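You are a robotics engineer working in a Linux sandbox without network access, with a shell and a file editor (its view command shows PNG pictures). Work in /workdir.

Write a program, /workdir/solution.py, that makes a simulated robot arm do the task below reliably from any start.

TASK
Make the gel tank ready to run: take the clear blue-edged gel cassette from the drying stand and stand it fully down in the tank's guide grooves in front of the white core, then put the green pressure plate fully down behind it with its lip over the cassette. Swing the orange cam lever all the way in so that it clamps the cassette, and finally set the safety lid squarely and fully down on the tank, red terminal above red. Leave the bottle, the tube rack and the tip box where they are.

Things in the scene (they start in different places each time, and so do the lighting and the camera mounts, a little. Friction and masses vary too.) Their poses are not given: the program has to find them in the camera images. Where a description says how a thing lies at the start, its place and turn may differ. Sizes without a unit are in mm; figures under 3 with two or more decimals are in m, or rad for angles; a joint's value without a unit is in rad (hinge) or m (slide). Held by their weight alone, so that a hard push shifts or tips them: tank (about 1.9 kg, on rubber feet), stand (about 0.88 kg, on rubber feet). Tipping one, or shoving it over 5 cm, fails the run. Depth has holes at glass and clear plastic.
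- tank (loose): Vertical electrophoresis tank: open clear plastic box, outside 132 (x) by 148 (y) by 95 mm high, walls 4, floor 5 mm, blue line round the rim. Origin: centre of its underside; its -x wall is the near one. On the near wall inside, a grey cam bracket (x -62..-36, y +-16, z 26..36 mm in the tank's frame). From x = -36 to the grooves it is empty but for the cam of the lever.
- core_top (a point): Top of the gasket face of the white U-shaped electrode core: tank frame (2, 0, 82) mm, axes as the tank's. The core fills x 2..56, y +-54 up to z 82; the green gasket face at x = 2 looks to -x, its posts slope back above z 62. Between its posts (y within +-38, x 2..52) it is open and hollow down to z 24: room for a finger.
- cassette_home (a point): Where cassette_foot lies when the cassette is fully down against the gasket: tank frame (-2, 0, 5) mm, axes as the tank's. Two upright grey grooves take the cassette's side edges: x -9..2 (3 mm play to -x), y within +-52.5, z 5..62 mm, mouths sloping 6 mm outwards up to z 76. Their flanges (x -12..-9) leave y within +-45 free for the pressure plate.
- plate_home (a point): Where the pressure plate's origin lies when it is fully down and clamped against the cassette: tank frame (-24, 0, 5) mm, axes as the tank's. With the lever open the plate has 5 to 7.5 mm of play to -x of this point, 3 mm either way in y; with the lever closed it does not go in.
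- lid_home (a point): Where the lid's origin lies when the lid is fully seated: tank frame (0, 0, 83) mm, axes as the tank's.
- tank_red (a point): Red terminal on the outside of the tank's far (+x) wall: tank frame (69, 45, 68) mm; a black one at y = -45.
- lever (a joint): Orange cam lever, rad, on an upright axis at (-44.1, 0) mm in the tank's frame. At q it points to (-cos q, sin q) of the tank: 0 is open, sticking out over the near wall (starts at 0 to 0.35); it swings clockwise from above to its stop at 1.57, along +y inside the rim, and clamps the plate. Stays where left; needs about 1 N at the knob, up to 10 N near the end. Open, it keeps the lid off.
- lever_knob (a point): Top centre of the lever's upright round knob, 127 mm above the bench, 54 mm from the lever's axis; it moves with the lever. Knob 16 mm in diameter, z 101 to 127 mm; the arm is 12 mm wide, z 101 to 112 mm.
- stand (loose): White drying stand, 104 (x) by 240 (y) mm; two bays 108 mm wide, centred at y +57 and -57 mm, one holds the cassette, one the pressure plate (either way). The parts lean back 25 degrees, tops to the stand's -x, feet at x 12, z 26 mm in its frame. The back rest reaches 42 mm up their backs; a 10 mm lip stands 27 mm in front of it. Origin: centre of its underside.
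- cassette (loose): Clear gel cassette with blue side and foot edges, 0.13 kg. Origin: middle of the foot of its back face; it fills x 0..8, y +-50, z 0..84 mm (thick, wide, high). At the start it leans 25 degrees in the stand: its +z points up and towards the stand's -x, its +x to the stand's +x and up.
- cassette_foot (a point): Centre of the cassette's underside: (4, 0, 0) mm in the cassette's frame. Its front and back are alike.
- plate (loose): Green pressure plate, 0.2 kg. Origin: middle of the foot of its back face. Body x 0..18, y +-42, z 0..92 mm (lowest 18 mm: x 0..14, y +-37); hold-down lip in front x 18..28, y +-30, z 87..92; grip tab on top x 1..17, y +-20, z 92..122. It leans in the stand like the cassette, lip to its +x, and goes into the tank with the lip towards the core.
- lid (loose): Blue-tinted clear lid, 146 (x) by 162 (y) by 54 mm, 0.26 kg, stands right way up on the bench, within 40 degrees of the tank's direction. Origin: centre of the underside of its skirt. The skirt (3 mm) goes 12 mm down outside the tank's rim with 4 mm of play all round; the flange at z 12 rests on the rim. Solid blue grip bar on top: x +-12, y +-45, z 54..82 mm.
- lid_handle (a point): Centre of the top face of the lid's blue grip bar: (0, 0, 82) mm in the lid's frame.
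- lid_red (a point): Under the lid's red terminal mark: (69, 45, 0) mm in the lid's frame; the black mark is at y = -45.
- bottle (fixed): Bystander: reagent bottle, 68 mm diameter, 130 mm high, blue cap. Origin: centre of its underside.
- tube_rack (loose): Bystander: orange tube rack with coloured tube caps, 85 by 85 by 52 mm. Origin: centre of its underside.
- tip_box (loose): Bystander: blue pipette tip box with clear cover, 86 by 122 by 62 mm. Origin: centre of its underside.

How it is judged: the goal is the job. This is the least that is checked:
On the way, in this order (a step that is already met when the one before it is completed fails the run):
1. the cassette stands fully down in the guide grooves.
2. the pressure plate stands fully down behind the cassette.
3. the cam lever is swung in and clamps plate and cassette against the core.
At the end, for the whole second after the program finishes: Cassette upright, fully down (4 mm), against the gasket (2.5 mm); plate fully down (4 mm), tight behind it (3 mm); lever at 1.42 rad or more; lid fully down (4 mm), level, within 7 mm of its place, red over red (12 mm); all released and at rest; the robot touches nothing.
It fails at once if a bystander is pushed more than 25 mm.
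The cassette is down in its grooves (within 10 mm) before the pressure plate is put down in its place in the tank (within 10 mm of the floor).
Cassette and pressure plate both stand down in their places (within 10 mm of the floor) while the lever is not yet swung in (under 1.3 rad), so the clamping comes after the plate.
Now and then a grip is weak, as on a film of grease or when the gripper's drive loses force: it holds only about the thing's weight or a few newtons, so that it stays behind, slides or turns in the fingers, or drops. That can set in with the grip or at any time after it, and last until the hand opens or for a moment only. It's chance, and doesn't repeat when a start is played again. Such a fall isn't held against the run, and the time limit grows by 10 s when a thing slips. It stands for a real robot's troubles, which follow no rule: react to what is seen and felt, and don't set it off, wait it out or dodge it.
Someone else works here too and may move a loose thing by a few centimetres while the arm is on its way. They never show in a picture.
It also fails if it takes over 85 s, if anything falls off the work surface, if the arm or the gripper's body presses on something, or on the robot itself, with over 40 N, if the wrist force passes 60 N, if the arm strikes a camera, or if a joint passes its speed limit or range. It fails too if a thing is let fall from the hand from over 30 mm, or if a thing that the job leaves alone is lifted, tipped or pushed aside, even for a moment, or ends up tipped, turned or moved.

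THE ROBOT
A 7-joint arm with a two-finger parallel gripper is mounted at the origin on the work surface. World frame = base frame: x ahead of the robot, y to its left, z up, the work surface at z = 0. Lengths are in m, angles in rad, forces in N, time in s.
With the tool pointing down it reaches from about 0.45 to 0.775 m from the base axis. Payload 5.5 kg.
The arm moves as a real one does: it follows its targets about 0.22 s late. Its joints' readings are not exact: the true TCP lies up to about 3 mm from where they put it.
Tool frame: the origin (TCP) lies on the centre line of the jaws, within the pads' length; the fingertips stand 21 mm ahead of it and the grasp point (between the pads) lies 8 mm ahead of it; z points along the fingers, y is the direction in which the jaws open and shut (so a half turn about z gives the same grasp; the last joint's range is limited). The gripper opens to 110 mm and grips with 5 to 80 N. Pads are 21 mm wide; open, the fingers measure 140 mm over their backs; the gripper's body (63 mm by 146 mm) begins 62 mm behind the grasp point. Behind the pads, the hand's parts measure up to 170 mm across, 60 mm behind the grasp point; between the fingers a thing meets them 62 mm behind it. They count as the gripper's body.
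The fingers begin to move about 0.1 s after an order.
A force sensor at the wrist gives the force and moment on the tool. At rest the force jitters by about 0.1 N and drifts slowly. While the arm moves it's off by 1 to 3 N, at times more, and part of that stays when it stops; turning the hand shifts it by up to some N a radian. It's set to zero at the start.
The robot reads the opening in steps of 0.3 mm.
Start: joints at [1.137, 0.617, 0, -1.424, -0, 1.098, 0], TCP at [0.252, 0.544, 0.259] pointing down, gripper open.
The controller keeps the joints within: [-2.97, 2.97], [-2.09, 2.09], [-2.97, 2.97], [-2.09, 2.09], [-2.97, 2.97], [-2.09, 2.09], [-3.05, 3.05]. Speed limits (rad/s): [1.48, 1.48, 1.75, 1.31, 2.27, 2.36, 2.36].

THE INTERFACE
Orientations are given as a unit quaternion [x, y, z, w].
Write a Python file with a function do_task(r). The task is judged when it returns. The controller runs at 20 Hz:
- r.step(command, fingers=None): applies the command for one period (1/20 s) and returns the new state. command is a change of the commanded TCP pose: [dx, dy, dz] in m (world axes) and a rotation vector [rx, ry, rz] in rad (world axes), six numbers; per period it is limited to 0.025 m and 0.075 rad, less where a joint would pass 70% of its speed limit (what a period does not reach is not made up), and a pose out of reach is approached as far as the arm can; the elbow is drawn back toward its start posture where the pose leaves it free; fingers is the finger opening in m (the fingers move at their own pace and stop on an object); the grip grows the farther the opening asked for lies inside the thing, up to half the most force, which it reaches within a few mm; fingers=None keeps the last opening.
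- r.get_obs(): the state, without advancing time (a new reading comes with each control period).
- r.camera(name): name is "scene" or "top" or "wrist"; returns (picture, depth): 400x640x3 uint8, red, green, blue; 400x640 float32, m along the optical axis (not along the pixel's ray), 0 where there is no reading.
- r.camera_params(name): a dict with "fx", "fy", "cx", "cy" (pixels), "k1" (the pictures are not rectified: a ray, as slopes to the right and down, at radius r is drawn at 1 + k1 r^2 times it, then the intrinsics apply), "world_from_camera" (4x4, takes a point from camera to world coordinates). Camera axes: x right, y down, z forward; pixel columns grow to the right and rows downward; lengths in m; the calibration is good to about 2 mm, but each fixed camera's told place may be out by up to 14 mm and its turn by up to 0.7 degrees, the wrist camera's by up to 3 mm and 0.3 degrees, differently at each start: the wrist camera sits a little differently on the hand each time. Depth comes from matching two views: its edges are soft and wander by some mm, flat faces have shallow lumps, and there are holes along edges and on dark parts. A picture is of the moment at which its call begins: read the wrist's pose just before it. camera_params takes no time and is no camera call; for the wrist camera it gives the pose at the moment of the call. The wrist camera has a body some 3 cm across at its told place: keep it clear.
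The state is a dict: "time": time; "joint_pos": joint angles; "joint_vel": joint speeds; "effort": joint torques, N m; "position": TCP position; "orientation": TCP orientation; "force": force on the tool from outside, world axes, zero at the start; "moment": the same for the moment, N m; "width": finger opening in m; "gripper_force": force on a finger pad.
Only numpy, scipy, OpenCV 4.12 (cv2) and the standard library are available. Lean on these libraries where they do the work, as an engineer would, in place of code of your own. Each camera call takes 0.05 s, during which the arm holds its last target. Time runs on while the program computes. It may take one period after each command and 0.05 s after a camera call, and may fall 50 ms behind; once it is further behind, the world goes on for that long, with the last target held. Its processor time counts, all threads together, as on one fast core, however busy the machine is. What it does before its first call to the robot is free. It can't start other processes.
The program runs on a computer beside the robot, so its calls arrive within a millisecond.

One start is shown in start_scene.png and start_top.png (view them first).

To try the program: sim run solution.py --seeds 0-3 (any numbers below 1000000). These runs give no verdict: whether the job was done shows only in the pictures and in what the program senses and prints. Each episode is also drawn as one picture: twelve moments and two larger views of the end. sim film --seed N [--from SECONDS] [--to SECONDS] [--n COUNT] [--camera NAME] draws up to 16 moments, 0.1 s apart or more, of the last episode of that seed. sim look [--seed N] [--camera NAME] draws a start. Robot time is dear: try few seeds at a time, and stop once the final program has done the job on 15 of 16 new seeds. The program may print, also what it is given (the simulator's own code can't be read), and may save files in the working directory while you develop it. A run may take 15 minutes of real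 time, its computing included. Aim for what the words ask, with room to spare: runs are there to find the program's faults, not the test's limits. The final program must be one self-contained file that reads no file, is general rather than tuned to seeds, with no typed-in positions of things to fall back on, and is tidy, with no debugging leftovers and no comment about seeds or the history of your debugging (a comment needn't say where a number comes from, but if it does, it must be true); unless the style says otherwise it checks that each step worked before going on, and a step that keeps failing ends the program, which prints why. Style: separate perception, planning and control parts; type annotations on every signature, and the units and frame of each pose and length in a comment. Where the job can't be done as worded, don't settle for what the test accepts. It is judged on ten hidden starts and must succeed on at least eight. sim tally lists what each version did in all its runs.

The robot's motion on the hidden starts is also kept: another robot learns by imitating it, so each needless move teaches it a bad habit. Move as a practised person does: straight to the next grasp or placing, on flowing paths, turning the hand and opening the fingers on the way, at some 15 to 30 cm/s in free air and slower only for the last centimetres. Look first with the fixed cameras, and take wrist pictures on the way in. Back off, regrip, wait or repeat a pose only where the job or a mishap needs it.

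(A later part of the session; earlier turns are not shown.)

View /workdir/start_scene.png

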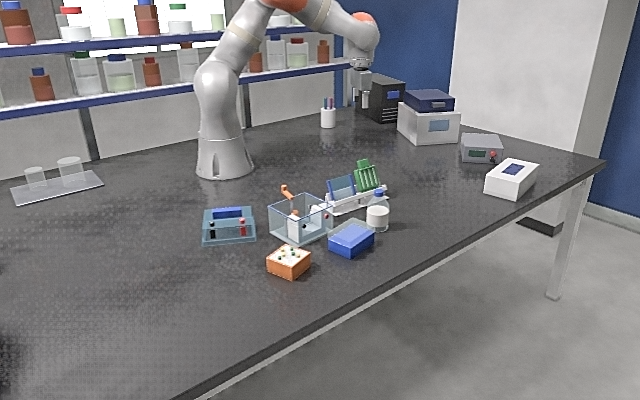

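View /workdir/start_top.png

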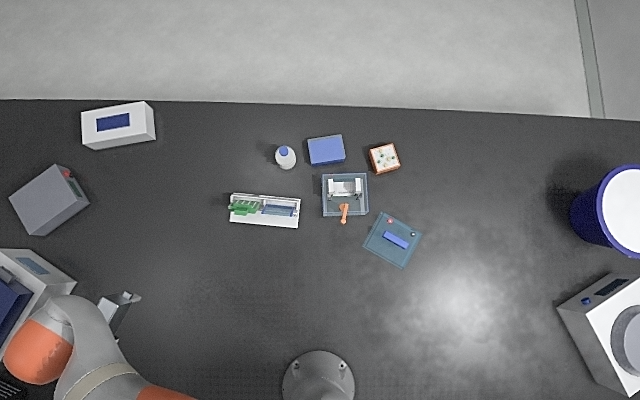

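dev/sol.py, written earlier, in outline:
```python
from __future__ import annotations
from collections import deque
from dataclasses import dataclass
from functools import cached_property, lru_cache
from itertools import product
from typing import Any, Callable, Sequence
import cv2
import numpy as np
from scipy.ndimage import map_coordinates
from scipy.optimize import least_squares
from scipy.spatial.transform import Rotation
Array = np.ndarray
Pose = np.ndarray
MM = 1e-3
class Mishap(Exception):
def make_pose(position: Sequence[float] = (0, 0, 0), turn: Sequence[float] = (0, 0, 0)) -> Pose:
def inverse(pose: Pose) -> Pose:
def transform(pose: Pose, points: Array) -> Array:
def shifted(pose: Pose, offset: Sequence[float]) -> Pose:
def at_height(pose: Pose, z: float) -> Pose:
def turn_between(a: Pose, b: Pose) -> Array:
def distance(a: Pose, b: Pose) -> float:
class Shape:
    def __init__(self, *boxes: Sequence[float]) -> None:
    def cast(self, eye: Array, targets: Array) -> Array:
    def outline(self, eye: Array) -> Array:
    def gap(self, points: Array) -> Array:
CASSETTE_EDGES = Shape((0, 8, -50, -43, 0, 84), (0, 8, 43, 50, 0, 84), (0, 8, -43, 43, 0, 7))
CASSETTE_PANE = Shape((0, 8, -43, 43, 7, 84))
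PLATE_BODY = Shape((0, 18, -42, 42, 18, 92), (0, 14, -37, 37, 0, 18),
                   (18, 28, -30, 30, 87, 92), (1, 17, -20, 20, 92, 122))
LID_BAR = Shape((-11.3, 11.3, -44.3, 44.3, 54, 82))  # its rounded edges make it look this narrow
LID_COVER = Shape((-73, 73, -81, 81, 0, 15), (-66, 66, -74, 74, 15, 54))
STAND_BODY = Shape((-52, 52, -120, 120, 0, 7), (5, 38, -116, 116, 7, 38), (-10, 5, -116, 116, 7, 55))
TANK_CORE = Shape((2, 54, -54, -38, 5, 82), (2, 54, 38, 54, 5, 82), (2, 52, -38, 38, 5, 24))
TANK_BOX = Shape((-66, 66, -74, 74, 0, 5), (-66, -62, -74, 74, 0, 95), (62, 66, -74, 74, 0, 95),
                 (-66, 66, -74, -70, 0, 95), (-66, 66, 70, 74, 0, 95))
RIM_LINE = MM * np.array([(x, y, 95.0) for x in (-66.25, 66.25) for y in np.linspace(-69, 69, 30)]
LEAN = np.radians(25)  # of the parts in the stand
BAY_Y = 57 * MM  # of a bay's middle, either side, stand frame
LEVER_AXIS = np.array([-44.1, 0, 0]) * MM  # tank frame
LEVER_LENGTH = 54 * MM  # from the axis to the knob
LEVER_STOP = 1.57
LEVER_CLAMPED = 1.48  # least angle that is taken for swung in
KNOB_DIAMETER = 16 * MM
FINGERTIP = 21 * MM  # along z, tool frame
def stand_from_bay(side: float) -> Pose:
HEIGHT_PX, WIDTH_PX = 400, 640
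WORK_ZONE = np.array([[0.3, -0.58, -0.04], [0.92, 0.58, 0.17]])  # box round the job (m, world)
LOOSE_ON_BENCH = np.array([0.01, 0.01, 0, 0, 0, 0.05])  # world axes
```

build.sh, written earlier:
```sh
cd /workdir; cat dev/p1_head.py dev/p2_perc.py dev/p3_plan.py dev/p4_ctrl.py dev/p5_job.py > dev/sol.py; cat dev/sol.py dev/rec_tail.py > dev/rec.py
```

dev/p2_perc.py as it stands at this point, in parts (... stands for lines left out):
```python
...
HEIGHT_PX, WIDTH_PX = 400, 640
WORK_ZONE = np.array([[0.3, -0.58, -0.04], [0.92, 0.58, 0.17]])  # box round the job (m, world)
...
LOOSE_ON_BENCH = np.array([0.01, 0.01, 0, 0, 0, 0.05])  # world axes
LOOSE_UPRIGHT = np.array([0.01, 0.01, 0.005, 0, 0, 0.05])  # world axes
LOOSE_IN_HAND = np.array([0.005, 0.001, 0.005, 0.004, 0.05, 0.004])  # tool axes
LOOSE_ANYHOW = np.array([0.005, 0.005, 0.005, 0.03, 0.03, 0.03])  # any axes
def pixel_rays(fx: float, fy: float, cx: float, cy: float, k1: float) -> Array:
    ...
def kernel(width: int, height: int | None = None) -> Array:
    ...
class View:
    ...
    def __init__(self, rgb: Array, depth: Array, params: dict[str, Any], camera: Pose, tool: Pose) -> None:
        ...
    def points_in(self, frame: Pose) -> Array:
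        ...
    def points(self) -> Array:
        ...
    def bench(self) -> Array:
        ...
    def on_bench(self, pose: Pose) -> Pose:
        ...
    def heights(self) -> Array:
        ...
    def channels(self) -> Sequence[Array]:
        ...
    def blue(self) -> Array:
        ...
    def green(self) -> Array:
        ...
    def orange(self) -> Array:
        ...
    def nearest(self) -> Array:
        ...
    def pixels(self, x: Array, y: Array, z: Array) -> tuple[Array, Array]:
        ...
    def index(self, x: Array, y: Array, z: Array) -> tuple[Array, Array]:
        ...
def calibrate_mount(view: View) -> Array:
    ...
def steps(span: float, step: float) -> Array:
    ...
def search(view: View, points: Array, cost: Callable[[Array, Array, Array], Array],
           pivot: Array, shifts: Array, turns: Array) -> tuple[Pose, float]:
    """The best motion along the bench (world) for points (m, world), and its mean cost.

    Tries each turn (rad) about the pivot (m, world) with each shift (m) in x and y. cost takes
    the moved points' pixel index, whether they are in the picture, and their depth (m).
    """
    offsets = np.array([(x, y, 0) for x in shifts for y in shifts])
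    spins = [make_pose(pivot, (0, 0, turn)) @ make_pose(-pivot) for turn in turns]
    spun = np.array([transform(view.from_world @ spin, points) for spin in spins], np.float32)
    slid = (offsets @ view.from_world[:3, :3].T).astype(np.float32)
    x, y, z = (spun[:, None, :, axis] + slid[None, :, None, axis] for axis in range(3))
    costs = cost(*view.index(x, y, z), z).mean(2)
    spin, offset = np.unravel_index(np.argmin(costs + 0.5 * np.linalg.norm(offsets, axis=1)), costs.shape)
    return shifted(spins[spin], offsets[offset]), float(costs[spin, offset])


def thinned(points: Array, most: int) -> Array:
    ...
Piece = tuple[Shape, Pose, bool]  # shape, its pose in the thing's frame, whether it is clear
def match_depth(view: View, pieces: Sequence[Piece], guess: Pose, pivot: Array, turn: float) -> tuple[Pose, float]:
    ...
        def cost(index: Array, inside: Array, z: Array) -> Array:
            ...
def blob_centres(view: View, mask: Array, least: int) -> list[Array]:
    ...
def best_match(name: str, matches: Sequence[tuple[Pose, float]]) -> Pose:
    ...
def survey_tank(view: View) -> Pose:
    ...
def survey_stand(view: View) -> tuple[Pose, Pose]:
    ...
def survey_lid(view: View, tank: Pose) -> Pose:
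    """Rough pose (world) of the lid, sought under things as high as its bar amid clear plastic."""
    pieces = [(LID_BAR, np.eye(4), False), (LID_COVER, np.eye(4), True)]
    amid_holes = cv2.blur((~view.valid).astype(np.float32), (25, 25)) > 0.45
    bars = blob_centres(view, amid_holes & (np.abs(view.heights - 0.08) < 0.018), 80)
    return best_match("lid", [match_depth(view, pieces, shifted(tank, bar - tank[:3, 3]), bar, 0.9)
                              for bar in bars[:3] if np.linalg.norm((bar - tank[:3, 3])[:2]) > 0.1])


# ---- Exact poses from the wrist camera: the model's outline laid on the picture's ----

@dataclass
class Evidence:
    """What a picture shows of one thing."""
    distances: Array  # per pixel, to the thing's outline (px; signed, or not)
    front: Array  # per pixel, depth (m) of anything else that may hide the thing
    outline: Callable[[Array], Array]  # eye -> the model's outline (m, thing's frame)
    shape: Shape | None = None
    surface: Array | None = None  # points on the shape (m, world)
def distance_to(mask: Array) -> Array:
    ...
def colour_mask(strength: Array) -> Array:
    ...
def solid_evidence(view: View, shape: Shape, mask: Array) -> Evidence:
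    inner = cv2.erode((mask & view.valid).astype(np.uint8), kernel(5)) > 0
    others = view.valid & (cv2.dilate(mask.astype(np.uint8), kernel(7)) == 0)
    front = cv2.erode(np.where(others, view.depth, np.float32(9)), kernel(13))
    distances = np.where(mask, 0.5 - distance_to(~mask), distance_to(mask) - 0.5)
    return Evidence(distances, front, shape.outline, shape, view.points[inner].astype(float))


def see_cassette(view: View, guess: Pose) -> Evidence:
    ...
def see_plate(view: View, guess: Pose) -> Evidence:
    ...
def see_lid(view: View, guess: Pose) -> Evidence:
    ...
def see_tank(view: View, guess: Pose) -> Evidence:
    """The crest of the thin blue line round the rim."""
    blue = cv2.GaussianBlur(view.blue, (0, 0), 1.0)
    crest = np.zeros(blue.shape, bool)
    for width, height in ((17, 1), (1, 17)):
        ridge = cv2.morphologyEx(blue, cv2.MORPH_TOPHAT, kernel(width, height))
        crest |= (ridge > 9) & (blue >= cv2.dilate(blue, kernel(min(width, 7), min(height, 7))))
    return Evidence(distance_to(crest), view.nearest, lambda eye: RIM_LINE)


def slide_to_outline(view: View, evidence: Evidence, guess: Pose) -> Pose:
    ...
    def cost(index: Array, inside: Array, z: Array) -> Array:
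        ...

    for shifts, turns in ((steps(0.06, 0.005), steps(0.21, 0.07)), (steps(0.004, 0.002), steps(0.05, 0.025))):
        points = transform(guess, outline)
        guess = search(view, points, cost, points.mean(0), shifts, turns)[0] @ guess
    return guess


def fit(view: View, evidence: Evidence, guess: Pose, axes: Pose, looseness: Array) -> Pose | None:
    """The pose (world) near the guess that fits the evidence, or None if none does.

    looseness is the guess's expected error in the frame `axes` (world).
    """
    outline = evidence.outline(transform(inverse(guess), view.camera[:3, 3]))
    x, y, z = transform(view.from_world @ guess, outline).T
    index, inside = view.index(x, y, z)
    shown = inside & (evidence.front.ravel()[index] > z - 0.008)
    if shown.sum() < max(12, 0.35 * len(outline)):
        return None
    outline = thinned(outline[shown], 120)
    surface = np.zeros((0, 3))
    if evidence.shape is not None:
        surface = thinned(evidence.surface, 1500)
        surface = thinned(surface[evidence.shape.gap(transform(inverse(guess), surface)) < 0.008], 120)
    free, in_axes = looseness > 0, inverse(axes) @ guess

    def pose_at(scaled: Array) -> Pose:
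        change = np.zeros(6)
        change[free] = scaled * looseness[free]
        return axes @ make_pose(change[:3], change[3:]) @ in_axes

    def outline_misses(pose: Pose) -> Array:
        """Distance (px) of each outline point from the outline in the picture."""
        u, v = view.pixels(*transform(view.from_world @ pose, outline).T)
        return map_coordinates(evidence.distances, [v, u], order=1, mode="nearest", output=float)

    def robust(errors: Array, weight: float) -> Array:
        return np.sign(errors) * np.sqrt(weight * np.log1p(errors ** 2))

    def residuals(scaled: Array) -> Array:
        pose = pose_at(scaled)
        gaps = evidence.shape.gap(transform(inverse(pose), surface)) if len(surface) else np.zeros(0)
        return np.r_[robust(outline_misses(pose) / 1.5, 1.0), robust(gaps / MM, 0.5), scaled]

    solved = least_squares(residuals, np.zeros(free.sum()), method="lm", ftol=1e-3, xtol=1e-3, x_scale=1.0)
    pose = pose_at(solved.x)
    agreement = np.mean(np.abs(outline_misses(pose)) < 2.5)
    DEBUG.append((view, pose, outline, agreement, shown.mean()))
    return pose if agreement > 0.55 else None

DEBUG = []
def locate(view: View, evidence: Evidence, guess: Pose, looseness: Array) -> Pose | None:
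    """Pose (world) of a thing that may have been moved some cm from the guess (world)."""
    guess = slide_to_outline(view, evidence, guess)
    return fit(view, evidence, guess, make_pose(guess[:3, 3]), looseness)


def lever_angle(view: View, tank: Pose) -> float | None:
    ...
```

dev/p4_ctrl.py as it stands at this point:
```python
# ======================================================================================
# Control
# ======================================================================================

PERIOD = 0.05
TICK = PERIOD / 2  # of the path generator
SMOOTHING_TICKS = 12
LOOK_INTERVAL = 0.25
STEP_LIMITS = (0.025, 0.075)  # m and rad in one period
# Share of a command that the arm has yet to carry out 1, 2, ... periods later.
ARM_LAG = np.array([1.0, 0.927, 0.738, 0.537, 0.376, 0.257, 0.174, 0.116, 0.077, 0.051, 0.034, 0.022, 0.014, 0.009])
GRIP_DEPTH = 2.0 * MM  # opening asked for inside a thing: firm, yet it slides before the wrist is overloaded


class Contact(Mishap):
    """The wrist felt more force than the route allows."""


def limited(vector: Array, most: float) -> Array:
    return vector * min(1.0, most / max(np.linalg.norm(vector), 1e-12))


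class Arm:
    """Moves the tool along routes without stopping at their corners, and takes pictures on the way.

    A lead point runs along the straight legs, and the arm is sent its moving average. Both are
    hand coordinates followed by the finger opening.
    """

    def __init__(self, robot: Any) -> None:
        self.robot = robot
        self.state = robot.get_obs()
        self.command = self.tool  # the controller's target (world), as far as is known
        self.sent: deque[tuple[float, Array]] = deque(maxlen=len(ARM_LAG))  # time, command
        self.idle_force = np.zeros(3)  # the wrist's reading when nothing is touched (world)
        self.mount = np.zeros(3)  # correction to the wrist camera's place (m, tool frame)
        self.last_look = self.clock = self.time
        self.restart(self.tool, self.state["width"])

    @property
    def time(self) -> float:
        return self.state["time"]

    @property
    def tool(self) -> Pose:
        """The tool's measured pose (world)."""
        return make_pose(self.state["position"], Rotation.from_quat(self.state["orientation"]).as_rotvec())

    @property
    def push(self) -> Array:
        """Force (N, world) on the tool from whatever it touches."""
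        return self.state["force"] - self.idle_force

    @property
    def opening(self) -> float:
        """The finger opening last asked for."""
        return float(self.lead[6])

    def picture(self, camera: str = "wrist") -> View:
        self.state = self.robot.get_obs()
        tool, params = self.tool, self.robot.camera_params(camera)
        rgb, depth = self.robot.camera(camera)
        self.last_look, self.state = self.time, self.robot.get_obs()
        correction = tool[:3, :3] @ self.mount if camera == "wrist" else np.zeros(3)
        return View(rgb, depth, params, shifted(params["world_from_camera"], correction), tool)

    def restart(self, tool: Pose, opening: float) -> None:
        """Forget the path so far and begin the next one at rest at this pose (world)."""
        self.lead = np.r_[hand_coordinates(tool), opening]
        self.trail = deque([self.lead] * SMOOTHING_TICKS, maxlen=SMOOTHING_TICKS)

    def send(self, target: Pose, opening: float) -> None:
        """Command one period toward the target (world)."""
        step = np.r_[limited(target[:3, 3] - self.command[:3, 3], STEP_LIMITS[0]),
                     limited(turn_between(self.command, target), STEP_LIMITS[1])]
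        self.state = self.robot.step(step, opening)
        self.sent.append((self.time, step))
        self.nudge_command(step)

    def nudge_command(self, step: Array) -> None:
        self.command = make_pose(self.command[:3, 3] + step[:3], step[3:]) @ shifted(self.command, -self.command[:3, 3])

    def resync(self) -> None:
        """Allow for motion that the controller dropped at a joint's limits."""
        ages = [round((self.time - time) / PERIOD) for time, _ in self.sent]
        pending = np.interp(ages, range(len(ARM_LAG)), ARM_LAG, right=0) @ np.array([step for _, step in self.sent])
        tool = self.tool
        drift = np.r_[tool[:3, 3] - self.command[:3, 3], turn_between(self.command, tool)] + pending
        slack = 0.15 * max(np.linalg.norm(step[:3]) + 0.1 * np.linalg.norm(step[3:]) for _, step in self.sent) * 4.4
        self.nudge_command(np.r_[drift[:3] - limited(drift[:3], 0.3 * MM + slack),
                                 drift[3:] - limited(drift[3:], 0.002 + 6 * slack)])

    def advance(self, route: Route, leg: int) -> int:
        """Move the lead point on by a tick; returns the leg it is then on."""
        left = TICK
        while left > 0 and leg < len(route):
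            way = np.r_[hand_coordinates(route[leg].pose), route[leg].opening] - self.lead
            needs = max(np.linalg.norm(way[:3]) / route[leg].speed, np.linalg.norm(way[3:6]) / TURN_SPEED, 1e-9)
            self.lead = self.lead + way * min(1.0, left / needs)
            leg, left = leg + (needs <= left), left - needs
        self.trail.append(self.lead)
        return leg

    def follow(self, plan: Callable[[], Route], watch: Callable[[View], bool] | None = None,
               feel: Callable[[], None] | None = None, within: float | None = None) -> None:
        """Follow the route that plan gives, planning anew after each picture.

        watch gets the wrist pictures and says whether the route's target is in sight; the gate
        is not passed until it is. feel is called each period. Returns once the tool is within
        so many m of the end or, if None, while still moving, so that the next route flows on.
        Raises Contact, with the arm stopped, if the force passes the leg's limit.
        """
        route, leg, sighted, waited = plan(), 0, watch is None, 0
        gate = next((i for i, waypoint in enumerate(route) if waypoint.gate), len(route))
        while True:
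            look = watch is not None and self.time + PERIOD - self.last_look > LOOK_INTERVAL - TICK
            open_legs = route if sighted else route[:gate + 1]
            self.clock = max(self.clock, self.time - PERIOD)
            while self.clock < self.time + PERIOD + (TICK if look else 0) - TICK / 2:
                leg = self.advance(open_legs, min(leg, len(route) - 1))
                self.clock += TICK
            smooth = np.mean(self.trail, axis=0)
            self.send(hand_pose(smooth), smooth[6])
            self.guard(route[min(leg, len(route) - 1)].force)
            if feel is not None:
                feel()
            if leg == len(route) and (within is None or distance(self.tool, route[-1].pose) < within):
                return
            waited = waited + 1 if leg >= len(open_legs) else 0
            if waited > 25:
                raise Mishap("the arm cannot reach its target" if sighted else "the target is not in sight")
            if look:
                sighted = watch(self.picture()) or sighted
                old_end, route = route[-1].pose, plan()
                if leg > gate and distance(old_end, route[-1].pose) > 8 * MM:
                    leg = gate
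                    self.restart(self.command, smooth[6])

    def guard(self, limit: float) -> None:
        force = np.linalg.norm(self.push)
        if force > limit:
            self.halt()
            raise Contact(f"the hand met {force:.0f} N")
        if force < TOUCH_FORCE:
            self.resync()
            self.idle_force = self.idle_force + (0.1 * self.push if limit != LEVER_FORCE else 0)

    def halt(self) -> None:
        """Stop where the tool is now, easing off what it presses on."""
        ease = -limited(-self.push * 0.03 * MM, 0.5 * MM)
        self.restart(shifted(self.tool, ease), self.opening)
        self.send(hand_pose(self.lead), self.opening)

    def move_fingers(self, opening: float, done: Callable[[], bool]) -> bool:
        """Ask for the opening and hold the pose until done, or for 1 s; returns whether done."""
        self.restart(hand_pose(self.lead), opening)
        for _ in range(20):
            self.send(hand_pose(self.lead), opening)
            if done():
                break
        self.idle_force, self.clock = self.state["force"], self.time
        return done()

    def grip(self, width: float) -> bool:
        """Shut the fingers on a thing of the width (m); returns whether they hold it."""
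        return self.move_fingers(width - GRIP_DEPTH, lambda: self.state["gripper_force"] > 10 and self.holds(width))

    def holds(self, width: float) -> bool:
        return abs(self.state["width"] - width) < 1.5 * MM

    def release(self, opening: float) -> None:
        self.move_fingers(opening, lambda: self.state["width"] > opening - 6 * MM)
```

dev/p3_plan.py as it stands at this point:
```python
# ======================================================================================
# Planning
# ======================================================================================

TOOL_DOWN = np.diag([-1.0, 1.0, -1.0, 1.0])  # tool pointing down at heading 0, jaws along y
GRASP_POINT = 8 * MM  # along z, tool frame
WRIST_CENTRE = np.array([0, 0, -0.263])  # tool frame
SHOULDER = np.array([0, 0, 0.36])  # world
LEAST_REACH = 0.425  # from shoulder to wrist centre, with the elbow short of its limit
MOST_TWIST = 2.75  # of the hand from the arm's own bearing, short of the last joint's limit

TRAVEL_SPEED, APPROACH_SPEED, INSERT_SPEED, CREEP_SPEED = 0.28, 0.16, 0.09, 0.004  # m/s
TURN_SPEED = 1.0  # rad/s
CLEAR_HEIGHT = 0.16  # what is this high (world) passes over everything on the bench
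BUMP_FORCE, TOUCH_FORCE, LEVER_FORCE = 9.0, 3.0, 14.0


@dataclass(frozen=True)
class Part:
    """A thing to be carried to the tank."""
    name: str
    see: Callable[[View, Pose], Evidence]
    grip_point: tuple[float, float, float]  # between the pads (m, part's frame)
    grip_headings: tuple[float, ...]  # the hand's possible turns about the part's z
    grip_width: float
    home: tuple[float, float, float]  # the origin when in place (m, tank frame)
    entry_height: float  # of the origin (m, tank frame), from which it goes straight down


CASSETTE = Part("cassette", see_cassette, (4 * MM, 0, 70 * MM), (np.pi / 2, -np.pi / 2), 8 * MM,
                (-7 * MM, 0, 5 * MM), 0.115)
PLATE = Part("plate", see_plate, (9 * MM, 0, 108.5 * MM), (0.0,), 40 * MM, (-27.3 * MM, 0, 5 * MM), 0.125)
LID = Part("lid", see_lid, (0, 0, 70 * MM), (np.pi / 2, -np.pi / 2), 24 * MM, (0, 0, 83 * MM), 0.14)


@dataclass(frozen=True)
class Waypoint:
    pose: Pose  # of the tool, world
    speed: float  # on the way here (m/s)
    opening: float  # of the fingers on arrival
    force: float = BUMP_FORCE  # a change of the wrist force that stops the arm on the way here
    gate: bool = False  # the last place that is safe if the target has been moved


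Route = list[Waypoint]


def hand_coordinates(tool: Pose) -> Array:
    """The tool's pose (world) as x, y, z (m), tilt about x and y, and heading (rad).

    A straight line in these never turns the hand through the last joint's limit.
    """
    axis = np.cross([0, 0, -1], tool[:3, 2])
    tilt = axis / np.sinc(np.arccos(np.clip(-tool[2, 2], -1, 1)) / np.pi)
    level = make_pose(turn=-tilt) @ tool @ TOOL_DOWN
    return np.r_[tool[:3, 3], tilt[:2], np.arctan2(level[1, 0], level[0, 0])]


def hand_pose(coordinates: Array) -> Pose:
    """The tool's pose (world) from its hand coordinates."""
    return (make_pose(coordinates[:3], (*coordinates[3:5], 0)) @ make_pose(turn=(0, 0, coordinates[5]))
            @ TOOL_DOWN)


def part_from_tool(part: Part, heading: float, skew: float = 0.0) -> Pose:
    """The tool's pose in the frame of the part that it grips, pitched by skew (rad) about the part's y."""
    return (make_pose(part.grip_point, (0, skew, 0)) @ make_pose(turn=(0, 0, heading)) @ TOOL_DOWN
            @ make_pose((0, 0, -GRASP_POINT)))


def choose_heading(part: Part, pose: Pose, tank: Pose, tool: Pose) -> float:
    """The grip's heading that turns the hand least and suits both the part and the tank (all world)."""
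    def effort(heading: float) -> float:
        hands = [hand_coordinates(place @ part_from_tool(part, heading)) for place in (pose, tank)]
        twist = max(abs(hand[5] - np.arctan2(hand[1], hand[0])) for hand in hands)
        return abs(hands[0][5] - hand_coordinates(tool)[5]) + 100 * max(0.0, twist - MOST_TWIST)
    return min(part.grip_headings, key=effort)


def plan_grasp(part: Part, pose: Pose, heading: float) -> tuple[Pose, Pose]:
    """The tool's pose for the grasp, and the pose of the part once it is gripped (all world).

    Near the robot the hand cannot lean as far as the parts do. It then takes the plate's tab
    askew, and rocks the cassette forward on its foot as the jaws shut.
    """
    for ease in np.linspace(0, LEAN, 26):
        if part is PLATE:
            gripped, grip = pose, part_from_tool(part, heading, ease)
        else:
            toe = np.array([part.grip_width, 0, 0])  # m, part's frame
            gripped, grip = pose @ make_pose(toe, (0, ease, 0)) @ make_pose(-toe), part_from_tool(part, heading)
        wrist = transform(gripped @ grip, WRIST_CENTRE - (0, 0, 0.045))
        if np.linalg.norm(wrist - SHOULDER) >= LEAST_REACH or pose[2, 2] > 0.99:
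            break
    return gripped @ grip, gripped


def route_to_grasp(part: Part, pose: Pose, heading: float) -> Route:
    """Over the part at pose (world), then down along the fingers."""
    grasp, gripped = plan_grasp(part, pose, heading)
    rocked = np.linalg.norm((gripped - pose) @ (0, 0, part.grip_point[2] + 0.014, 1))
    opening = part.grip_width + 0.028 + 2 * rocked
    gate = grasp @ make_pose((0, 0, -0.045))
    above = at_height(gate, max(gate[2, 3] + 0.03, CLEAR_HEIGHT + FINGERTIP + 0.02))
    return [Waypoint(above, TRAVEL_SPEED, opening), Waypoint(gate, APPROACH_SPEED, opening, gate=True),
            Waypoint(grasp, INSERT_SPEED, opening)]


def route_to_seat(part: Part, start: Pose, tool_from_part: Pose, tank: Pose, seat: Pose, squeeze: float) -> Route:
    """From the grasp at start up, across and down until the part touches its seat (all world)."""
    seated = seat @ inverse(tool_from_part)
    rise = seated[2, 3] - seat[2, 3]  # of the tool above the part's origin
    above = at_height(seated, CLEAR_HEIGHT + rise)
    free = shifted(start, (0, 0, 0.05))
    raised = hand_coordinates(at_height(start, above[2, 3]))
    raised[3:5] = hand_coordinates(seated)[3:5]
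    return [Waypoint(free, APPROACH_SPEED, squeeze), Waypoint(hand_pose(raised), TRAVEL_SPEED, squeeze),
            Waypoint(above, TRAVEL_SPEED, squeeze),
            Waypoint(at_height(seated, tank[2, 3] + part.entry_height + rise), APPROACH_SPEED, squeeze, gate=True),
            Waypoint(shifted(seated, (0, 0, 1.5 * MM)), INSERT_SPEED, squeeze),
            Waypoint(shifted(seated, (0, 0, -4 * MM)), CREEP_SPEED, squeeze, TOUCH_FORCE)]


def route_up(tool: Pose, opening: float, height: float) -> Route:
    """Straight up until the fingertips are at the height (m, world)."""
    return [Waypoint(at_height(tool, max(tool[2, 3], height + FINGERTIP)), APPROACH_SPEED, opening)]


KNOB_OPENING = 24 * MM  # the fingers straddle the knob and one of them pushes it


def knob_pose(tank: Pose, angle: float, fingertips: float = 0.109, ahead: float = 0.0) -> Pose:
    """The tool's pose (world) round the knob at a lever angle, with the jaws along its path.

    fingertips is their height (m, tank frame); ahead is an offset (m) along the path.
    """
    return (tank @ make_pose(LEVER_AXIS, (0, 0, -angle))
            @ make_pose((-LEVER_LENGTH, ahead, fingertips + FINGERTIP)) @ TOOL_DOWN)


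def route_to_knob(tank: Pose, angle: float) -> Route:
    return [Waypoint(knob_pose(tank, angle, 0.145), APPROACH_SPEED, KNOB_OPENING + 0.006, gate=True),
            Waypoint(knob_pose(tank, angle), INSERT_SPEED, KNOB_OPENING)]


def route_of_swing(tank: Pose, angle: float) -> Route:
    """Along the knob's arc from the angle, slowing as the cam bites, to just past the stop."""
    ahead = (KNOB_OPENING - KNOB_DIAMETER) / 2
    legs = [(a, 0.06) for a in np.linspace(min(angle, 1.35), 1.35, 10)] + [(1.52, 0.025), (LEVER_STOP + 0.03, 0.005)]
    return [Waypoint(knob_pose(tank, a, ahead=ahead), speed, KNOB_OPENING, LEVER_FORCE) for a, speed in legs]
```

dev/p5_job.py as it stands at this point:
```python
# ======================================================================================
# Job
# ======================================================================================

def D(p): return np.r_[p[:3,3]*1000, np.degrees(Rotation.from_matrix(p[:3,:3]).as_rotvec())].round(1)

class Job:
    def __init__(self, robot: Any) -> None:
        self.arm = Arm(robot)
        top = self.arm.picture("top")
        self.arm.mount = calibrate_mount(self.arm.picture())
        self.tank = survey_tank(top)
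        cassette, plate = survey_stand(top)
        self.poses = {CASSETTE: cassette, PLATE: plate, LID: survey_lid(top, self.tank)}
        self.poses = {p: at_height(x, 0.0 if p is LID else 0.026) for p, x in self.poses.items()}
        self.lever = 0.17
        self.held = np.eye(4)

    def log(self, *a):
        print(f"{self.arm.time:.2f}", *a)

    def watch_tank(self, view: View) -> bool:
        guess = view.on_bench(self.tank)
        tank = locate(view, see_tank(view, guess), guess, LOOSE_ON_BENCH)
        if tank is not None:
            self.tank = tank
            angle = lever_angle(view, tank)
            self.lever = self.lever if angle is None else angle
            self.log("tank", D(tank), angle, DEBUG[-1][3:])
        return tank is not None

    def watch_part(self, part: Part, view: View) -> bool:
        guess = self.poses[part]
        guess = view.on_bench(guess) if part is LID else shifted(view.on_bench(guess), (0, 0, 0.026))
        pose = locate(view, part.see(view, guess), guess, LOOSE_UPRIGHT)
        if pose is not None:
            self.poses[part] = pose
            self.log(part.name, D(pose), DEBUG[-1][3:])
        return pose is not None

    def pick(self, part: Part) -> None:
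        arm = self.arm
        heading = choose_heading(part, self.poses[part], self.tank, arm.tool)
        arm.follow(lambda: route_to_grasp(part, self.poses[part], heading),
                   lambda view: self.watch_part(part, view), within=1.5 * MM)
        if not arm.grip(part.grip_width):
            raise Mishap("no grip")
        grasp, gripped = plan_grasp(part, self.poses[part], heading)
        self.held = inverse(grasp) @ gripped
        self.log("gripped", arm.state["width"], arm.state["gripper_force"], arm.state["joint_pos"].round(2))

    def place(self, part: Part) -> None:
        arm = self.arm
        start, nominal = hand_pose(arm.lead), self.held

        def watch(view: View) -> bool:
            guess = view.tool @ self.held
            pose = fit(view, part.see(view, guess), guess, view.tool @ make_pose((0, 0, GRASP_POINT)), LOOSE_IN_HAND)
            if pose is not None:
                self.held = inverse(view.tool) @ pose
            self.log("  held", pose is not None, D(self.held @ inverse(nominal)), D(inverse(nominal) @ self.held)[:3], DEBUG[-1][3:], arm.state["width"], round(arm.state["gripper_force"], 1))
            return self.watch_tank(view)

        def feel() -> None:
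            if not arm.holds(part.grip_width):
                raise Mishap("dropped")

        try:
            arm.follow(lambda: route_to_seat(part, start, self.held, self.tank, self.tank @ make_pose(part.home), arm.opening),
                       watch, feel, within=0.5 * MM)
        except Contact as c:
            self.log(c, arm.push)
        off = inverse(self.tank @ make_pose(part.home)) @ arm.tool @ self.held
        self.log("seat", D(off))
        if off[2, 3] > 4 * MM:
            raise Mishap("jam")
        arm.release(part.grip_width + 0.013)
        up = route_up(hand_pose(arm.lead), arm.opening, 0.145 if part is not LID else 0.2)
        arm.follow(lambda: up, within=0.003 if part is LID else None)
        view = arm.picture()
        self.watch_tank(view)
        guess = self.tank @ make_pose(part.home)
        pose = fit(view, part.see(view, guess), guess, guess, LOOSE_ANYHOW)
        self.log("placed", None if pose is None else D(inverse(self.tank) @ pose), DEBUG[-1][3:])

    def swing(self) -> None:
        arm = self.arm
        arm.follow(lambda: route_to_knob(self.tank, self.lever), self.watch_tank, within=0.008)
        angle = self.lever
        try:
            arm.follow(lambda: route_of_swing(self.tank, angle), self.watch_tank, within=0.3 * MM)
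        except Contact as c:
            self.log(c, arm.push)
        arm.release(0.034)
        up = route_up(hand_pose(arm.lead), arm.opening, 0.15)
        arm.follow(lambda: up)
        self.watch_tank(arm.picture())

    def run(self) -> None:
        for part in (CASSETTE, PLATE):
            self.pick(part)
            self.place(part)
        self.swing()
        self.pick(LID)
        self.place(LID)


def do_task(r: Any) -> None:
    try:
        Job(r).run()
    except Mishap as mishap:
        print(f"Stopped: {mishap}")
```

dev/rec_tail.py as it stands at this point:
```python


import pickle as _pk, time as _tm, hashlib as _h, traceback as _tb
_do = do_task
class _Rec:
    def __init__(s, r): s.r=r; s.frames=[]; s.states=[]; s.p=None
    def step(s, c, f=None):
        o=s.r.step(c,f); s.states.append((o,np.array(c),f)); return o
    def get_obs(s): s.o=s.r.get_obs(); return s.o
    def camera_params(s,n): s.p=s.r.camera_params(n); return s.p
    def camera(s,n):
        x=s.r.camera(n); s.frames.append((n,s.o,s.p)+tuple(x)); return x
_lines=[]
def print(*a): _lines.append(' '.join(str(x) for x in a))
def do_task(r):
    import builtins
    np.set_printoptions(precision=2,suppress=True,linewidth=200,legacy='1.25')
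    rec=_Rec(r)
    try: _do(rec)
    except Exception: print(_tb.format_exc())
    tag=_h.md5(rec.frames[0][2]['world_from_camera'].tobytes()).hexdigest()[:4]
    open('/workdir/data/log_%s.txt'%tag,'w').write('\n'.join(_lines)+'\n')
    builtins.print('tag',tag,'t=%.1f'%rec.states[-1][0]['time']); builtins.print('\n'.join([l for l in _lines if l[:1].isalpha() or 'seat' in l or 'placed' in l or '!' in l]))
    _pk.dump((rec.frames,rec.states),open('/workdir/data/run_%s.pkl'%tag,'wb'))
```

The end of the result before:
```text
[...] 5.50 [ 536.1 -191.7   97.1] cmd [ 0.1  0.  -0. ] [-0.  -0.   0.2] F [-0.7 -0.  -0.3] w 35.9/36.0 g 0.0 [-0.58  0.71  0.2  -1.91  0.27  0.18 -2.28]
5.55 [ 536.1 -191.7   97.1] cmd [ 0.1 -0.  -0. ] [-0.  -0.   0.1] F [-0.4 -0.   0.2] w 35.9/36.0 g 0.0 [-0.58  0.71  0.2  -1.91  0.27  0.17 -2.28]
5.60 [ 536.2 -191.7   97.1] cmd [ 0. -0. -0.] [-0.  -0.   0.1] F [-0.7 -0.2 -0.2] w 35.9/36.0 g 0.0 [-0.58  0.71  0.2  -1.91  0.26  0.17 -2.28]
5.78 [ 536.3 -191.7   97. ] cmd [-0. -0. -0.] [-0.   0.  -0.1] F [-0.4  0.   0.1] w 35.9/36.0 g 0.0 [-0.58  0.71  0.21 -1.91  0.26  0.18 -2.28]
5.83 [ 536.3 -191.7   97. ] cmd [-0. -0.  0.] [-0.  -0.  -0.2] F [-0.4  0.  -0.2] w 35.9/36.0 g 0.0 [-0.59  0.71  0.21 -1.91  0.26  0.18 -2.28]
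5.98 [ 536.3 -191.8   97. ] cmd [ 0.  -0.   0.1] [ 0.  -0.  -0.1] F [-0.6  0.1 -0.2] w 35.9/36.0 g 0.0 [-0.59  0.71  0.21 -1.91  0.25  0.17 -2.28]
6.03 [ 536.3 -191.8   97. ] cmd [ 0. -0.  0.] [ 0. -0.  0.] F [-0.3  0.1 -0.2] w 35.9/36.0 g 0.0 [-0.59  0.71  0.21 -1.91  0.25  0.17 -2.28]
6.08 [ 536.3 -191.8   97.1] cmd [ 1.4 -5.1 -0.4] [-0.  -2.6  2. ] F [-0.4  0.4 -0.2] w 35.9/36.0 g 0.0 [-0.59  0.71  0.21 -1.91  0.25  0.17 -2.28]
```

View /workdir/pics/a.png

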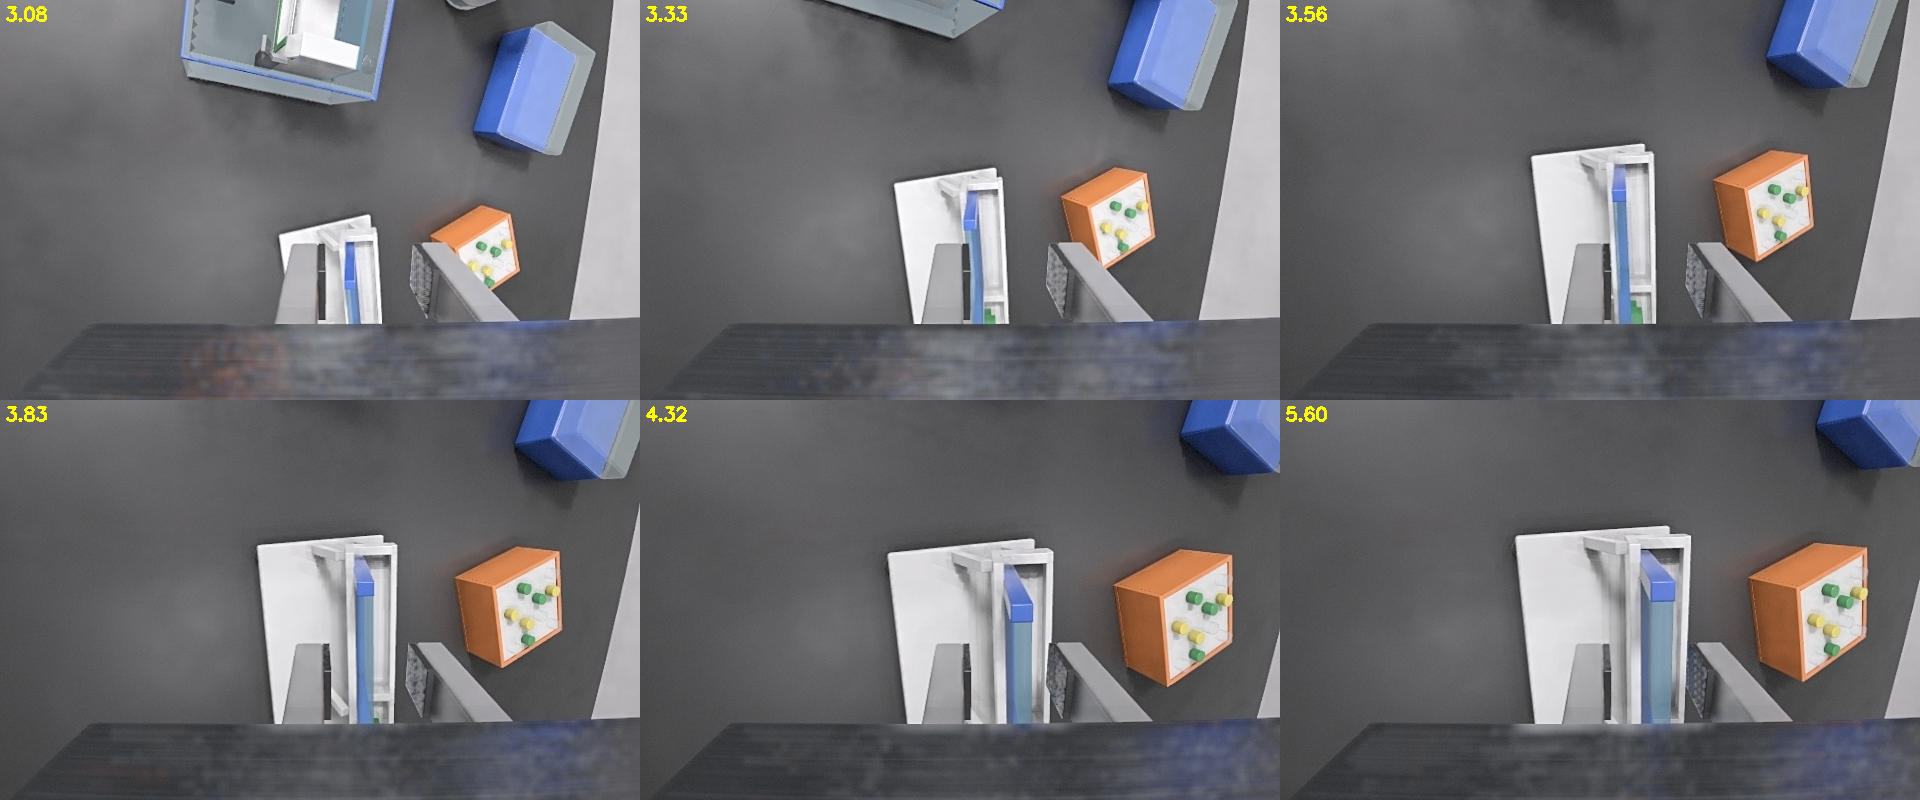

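```bash
cd /workdir; cat > dev/t4.py <<'E'
from sol import *
import pickle,time,cProfile,pstats
np.set_printoptions(precision=2,suppress=True,linewidth=200)
shots,log=pickle.load(open('data/probe1.pkl','rb'))
t=np.array([l[0]['time'] for l in log]); C=np.array([l[1] for l in log]); Q=Rotation.from_quat([l[2] for l in log])
d=np.c_[np.diff(C,axis=0),(Q[1:]*Q[:-1].inv()).as_rotvec()]
out=[]
for k in range(15,len(log)):
    ages=(t[k]-t[k-13:k+1])/PERIOD; pend=np.interp(ages,range(14),ARM_LAG,right=0)@d[k-14:k]
    o=log[k][0]; dr=np.r_[o['position']-C[k],(Rotation.from_quat(o['orientation'])*Q[k].inv()).as_rotvec()]+pend
    out.append([np.linalg.norm(x)*1000 for x in (pend[:3],pend[3:],dr[:3],dr[3:])])
out=np.array(out); print(out[::7]); print(out.max(0))
fr,st=pickle.load(open('data/run_490b.pkl','rb'))
def tool(o): return make_pose(o['position'],Rotation.from_quat(o['orientation']).as_rotvec())
g=make_pose((.567,-.197,.024),np.radians([.4,-25,2]))
def go():
  for n,o,p,im,dep in fr[-10:]:
    v=View(im,dep,p,p['world_from_camera'],tool(o)); gg=shifted(v.on_bench(g),(0,0,.026)); locate(v,see_cassette(v,gg),gg,LOOSE_UPRIGHT)
go(); cProfile.run('go()','/tmp/prof'); pstats.Stats('/tmp/prof').sort_stats('cumtime').print_stats(18)
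E
python3 dev/t4.py | cut -c1-150; cat > dev/probe3.py <<'E'
import numpy as np, time, cv2
def work():
    a=np.random.rand(400,640).astype(np.float32)
    for i in range(200): b=np.where(a>0.5,a,a*2)
def do_task(r):
    r.step(np.zeros(6))
    for i in range(3):
        t=r.get_obs()['time']; c=time.process_time(); work(); c=time.process_time()-c; o=r.step(np.zeros(6)); print(c,o['time']-t)
    for i in range(4):
        t=r.get_obs()['time']; c=time.process_time(); x=r.camera('wrist'); c=time.process_time()-c; o=r.step(np.zeros(6)); print('cam',c,o['time']-t)
E
sim run dev/probe3.py --seeds 0; python3 -c "
import sys,time; sys.path.insert(0,'dev'); from probe3 import *
c=time.process_time(); work(); print(time.process_time()-c)"
```

```text
[[ 47.68 224.67   0.5    0.54]
 [ 55.02 259.27   0.87   0.59]
 [ 49.34 232.51   0.94   0.62]
 [ 30.52 143.83   0.67   1.62]
 [  4.45  20.95   0.32   2.  ]
 [  0.14   0.65   0.13   0.64]
 [  7.11  84.85   0.03   0.93]
 [ 19.14 228.43   0.1    1.13]
 [ 19.94 237.93   0.15   0.61]
 [  8.03  95.86   0.06   2.19]
 [  0.44   5.29   0.07   1.44]
 [  3.63   2.76   0.03   0.22]
 [ 39.94  30.3    0.21   0.18]
 [ 63.03  47.81   1.21   0.13]
 [ 50.13  38.03   1.36   0.35]
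 [ 32.51  24.66   0.84   0.24]
 [  2.86   2.17   0.25   0.1 ]
 [  0.01   0.01   0.15   0.1 ]
 [ 38.81   0.     0.37   0.51]
 [ 14.25   0.     0.23   0.56]
 [  0.55   0.     0.28   0.12]
 [  1.68  42.92   0.03   0.44]
 [  6.79 172.99   0.1    0.91]
 [  9.77 248.94   0.17   0.5 ]
 [  9.96 253.77   0.17   1.13]
 [  7.29 185.86   0.09   2.27]
 [  1.96  49.9    0.11   2.6 ]
 [  0.08   2.03   0.04   1.24]
 [  6.84  30.67   0.01   0.27]
 [ 39.67 177.93   0.18   0.71]
 [ 57.11 256.18   0.87   0.98]
 [ 44.95 201.64   0.97   1.58]
 [ 23.74 106.5    0.7    1.96]
 [  1.62   7.25   0.24   1.22]
 [  1.59   4.64   0.06   0.3 ]
 [ 36.88 107.96   1.26   4.13]
 [  8.62  25.22   1.13   4.11]
 [  0.24   0.71   0.16   0.86]
 [ 35.44   0.     0.09   0.78]
 [ 35.64   0.     1.11   0.37]
 [  2.11   0.     0.37   0.25]]
[ 65.34 260.34   2.19   7.31]
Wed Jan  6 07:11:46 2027    /tmp/prof

         57573 function calls (57494 primitive calls) in 1.590 seconds

   Ordered by: cumulative time
   List reduced from 235 to 18 due to restriction <18>

   ncalls  tottime  percall  cumtime  percall filename:lineno(function)
        1    0.000    0.000    1.590    1.590 {built-in method builtins.exec}
        1    0.000    0.000    1.590    1.590 <string>:1(<module>)
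        1    0.000    0.000    1.590    1.590 /workdir/dev/t4.py:16(go)
       10    0.000    0.000    1.459    0.146 /workdir/dev/sol.py:487(locate)
       10    0.001    0.000    1.330    0.133 /workdir/dev/sol.py:428(slide_to_outline)
       20    0.004    0.000    1.323    0.066 /workdir/dev/sol.py:276(search)
       30    0.013    0.000    1.210    0.040 /workdir/dev/sol.py:251(index)
      335    1.199    0.004    1.199    0.004 /workdir/dev/sol.py:243(pixels)
       10    0.001    0.000    0.129    0.013 /workdir/dev/sol.py:443(fit)
       10    0.000    0.000    0.086    0.009 /workdir/dev/sol.py:401(see_cassette)
      295    0.003    0.000    0.084    0.000 /workdir/dev/sol.py:474(residuals)


seed 0: ran (2.36 s, 0.46 s of it while the program computed)
  peaks (forces smoothed over 0.04 s; joint_speed as a share of its limit): {'wrist_N': 0.03, 'joint_speed': 0.0}
  printed:
    0.3455336 0.20829999999999999
    0.34694119999999995 0.19170000000000004
    0.37796950500000004 0.20829999999999999
    cam 0.04486866899999997 0.09999999999999998
    cam 0.02190688499999993 0.09999999999999998
    cam 0.007885034000000068 0.10000000000000009
    cam 0.01260739100000019 0.09999999999999998
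seed 0 drawn, picture: /workdir/pics/film_16_0.png
1 run
0.412280928
```

```bash
cd /workdir; cat > dev/ed.py <<'E'
def sub(f,a,b):
    f='/workdir/'+f; s=open(f).read(); assert s.count(a)==1,(f,s.count(a),a); open(f,'w').write(s.replace(a,b))
def between(f,a,b,new):
    f='/workdir/'+f; s=open(f).read(); i=s.index(a); j=s.index(b,i); open(f,'w').write(s[:i]+new+s[j:])
E
cd dev; python3 - <<'E'
from ed import *
P='dev/p2_perc.py'
between(P,"    spun = np.array(","    spin, offset =",'''    slid = (offsets @ view.from_world[:3, :3].T).astype(np.float32)
    costs = np.empty((len(spins), len(offsets)))
    for row, spin in zip(costs, spins):
        spun = transform(view.from_world @ spin, points).astype(np.float32)
        x, y, z = (spun[:, axis] + slid[:, axis, None] for axis in range(3))
        row[:] = cost(*view.index(x, y, z), z).mean(1)
''')
sub(P,"    spin, offset = np.unravel","    best, offset = np.unravel")
sub(P,"return shifted(spins[spin], offsets[offset]), float(costs[spin, offset])","return shifted(spins[best], offsets[offset]), float(costs[best, offset])")
sub(P,"    shape: Shape | None = None\n","    least_shown: float  # share of the outline that must be in sight to fix the pose\n    shape: Shape | None = None\n")
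sub(P,"shape.outline, shape,","shape.outline, 0.25, shape,")
sub(P,"lambda eye: RIM_LINE)","lambda eye: RIM_LINE, 0.4)")
sub(P,"max(12, 0.35 * len(outline))","max(12, evidence.least_shown * len(outline))")
sub(P,"def fit(view: View, evidence: Evidence, guess: Pose, axes: Pose, looseness: Array) -> Pose | None:","def fit(view: View, evidence: Evidence, guess: Pose, axes: Pose, looseness: Array,\n        least_agreement: float = 0.6) -> Pose | None:")
sub(P,"agreement > 0.55","agreement > least_agreement")
sub(P,"DEBUG.append((view, pose, outline, agreement, shown.mean()))","DEBUG[:] = [(None, pose, outline, round(agreement, 2), round(shown.mean(), 2))]")
sub(P,'''    guess = slide_to_outline(view, evidence, guess)
    return fit(view, evidence, guess, make_pose(guess[:3, 3]), looseness)''','''    pose = fit(view, evidence, guess, make_pose(guess[:3, 3]), looseness, least_agreement=0.85)
    if pose is None:
        guess = slide_to_outline(view, evidence, guess)
        pose = fit(view, evidence, guess, make_pose(guess[:3, 3]), looseness)
    return pose''')
C='dev/p4_ctrl.py'
between(C,"        ages = [","    def advance",'''        ages = [(self.time - time) / PERIOD for time, _ in self.sent]
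        pending = np.interp(ages, range(len(ARM_LAG)), ARM_LAG, right=0) @ np.array([step for _, step in self.sent])
        tool = self.tool
        drift = np.r_[tool[:3, 3] - self.command[:3, 3], turn_between(self.command, tool)] + pending
        slack = 0.4 * MM + 0.04 * np.linalg.norm(pending[:3]) + 0.004 * np.linalg.norm(pending[3:])  # m
        self.nudge_command(0.5 * np.r_[drift[:3] - limited(drift[:3], slack), drift[3:] - limited(drift[3:], 6 * slack)])

''')
sub(C,"feel: Callable[[], None] | None = None, within: float | None = None)","feel: Callable[[], None] | None = None, within: float | None = None, look_within: float = np.inf)")
sub(C,"look = watch is not None and self.time + PERIOD - self.last_look > LOOK_INTERVAL - TICK","look = (watch is not None and self.time + PERIOD - self.last_look > LOOK_INTERVAL - TICK\n                    and distance(self.tool, route[-1].pose) < look_within)")
L='dev/p3_plan.py'
sub(L,'''def route_to_grasp(part: Part, pose: Pose, heading: float) -> Route:
    """Over the part at pose (world), then down along the fingers."""''','''def route_across(start: Pose, end: Pose, opening: float) -> Route:
    """From start to end (world) at travel speed, bowed outward only where it would cramp the elbow."""
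    first, last = hand_coordinates(start), hand_coordinates(end)
    route = []
    for share in (0.25, 0.5, 0.75):
        pose = hand_pose(first + share * (last - first))
        wrist = transform(pose, WRIST_CENTRE) - SHOULDER
        outward = np.r_[wrist[:2], 0] / np.linalg.norm(wrist[:2])
        cramp = max(0.0, LEAST_REACH + 0.04 - np.linalg.norm(wrist))
        route.append(Waypoint(shifted(pose, cramp * outward), TRAVEL_SPEED, opening))
    return route + [Waypoint(end, TRAVEL_SPEED, opening)]


def route_to_grasp(part: Part, start: Pose, pose: Pose, heading: float) -> Route:
    """From the tool's start over the part at pose (both world), then down along the fingers."""''')
sub(L,'''    return [Waypoint(above, TRAVEL_SPEED, opening), Waypoint(gate, APPROACH_SPEED, opening, gate=True),
            Waypoint(grasp, INSERT_SPEED, opening)]''','''    return route_across(at_height(start, max(start[2, 3], above[2, 3] - 0.02)), above, opening) + [
        Waypoint(gate, APPROACH_SPEED, opening, gate=True), Waypoint(grasp, INSERT_SPEED, opening)]''')
sub(L,"            Waypoint(above, TRAVEL_SPEED, squeeze),\n","            *route_across(hand_pose(raised), above, squeeze),\n")
J='dev/p5_job.py'
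sub(J,"guess, LOOSE_UPRIGHT)","guess, LOOSE_ON_BENCH)")
sub(J,'''        arm.follow(lambda: route_to_grasp(part, self.poses[part], heading),
                   lambda view: self.watch_part(part, view), within=1.5 * MM)''','''        start = hand_pose(arm.lead)
        arm.follow(lambda: route_to_grasp(part, start, self.poses[part], heading),
                   lambda view: self.watch_part(part, view), within=1.5 * MM, look_within=0.25)''')
R='dev/rec_tail.py'
sub(R,"s.p=None","s.p=None; s.A=np.ones((260,400,640,3),np.uint8); s.B=np.ones((260,400,640),np.float32); z=[np.ones(3000000) for i in range(2)]; del z; z=[np.ones(2000000) for i in range(2)]")
sub(R,"s.frames.append((n,s.o,s.p)+tuple(x)); return x","k=min(len(s.frames),259); s.A[k]=x[0]; s.B[k]=x[1]; s.frames.append((n,s.o,s.p,s.A[k],s.B[k])); return x")
E
cd ..; sh dev/build.sh; time sim run dev/rec.py --seeds 0; cat data/log_490b.txt
```

```text
seed 0: stopped at 15.84 s: the force at the wrist passed 60 N (15.84 s)
  peaks (forces smoothed over 0.04 s; joint_speed as a share of its limit): {'wrist_N': 74.4, 'joint_speed': 0.59}
seed 0 drawn, picture: /workdir/pics/film_17_0.png
1 run
3.13 cassette [ 567.6 -197.1   23.     0.7  -25.     3.4] (1.0, 0.35714285714285715)
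3.38 cassette [ 567.1 -196.9   23.3    0.6  -25.     2.9] (0.9705882352941176, 0.544)
3.61 cassette [ 566.  -190.6   25.9    0.5  -25.     2.3] (0.9416666666666667, 0.642512077294686)
3.88 cassette [ 567.1 -197.1   23.8    0.4  -25.     1.9] (1.0, 0.3901098901098901)
4.11 cassette [ 567.  -197.1   24.     0.4  -25.     1.6] (1.0, 0.4140625)
4.37 cassette [ 567.  -197.2   24.2    0.3  -25.     1.4] (1.0, 0.36220472440944884)
4.62 cassette [ 567.  -197.1   24.2    0.3  -25.     1.5] (1.0, 0.36)
5.12 cassette [ 567.2 -196.7   24.2    0.4  -25.     1.8] (1.0, 0.3983739837398374)
5.39 cassette [ 567.3 -196.5   24.1    0.5  -25.     2.1] (0.98, 0.4065040650406504)
5.65 cassette [ 567.2 -196.8   24.2    0.4  -25.     1.8] (0.9803921568627451, 0.4146341463414634)
5.88 cassette [ 567.3 -196.8   24.3    0.4  -25.     1.9] (0.98, 0.4098360655737705)
Stopped: the arm cannot reach its target

real	0m59.094s
user	0m0.044s
sys	0m0.012s
```

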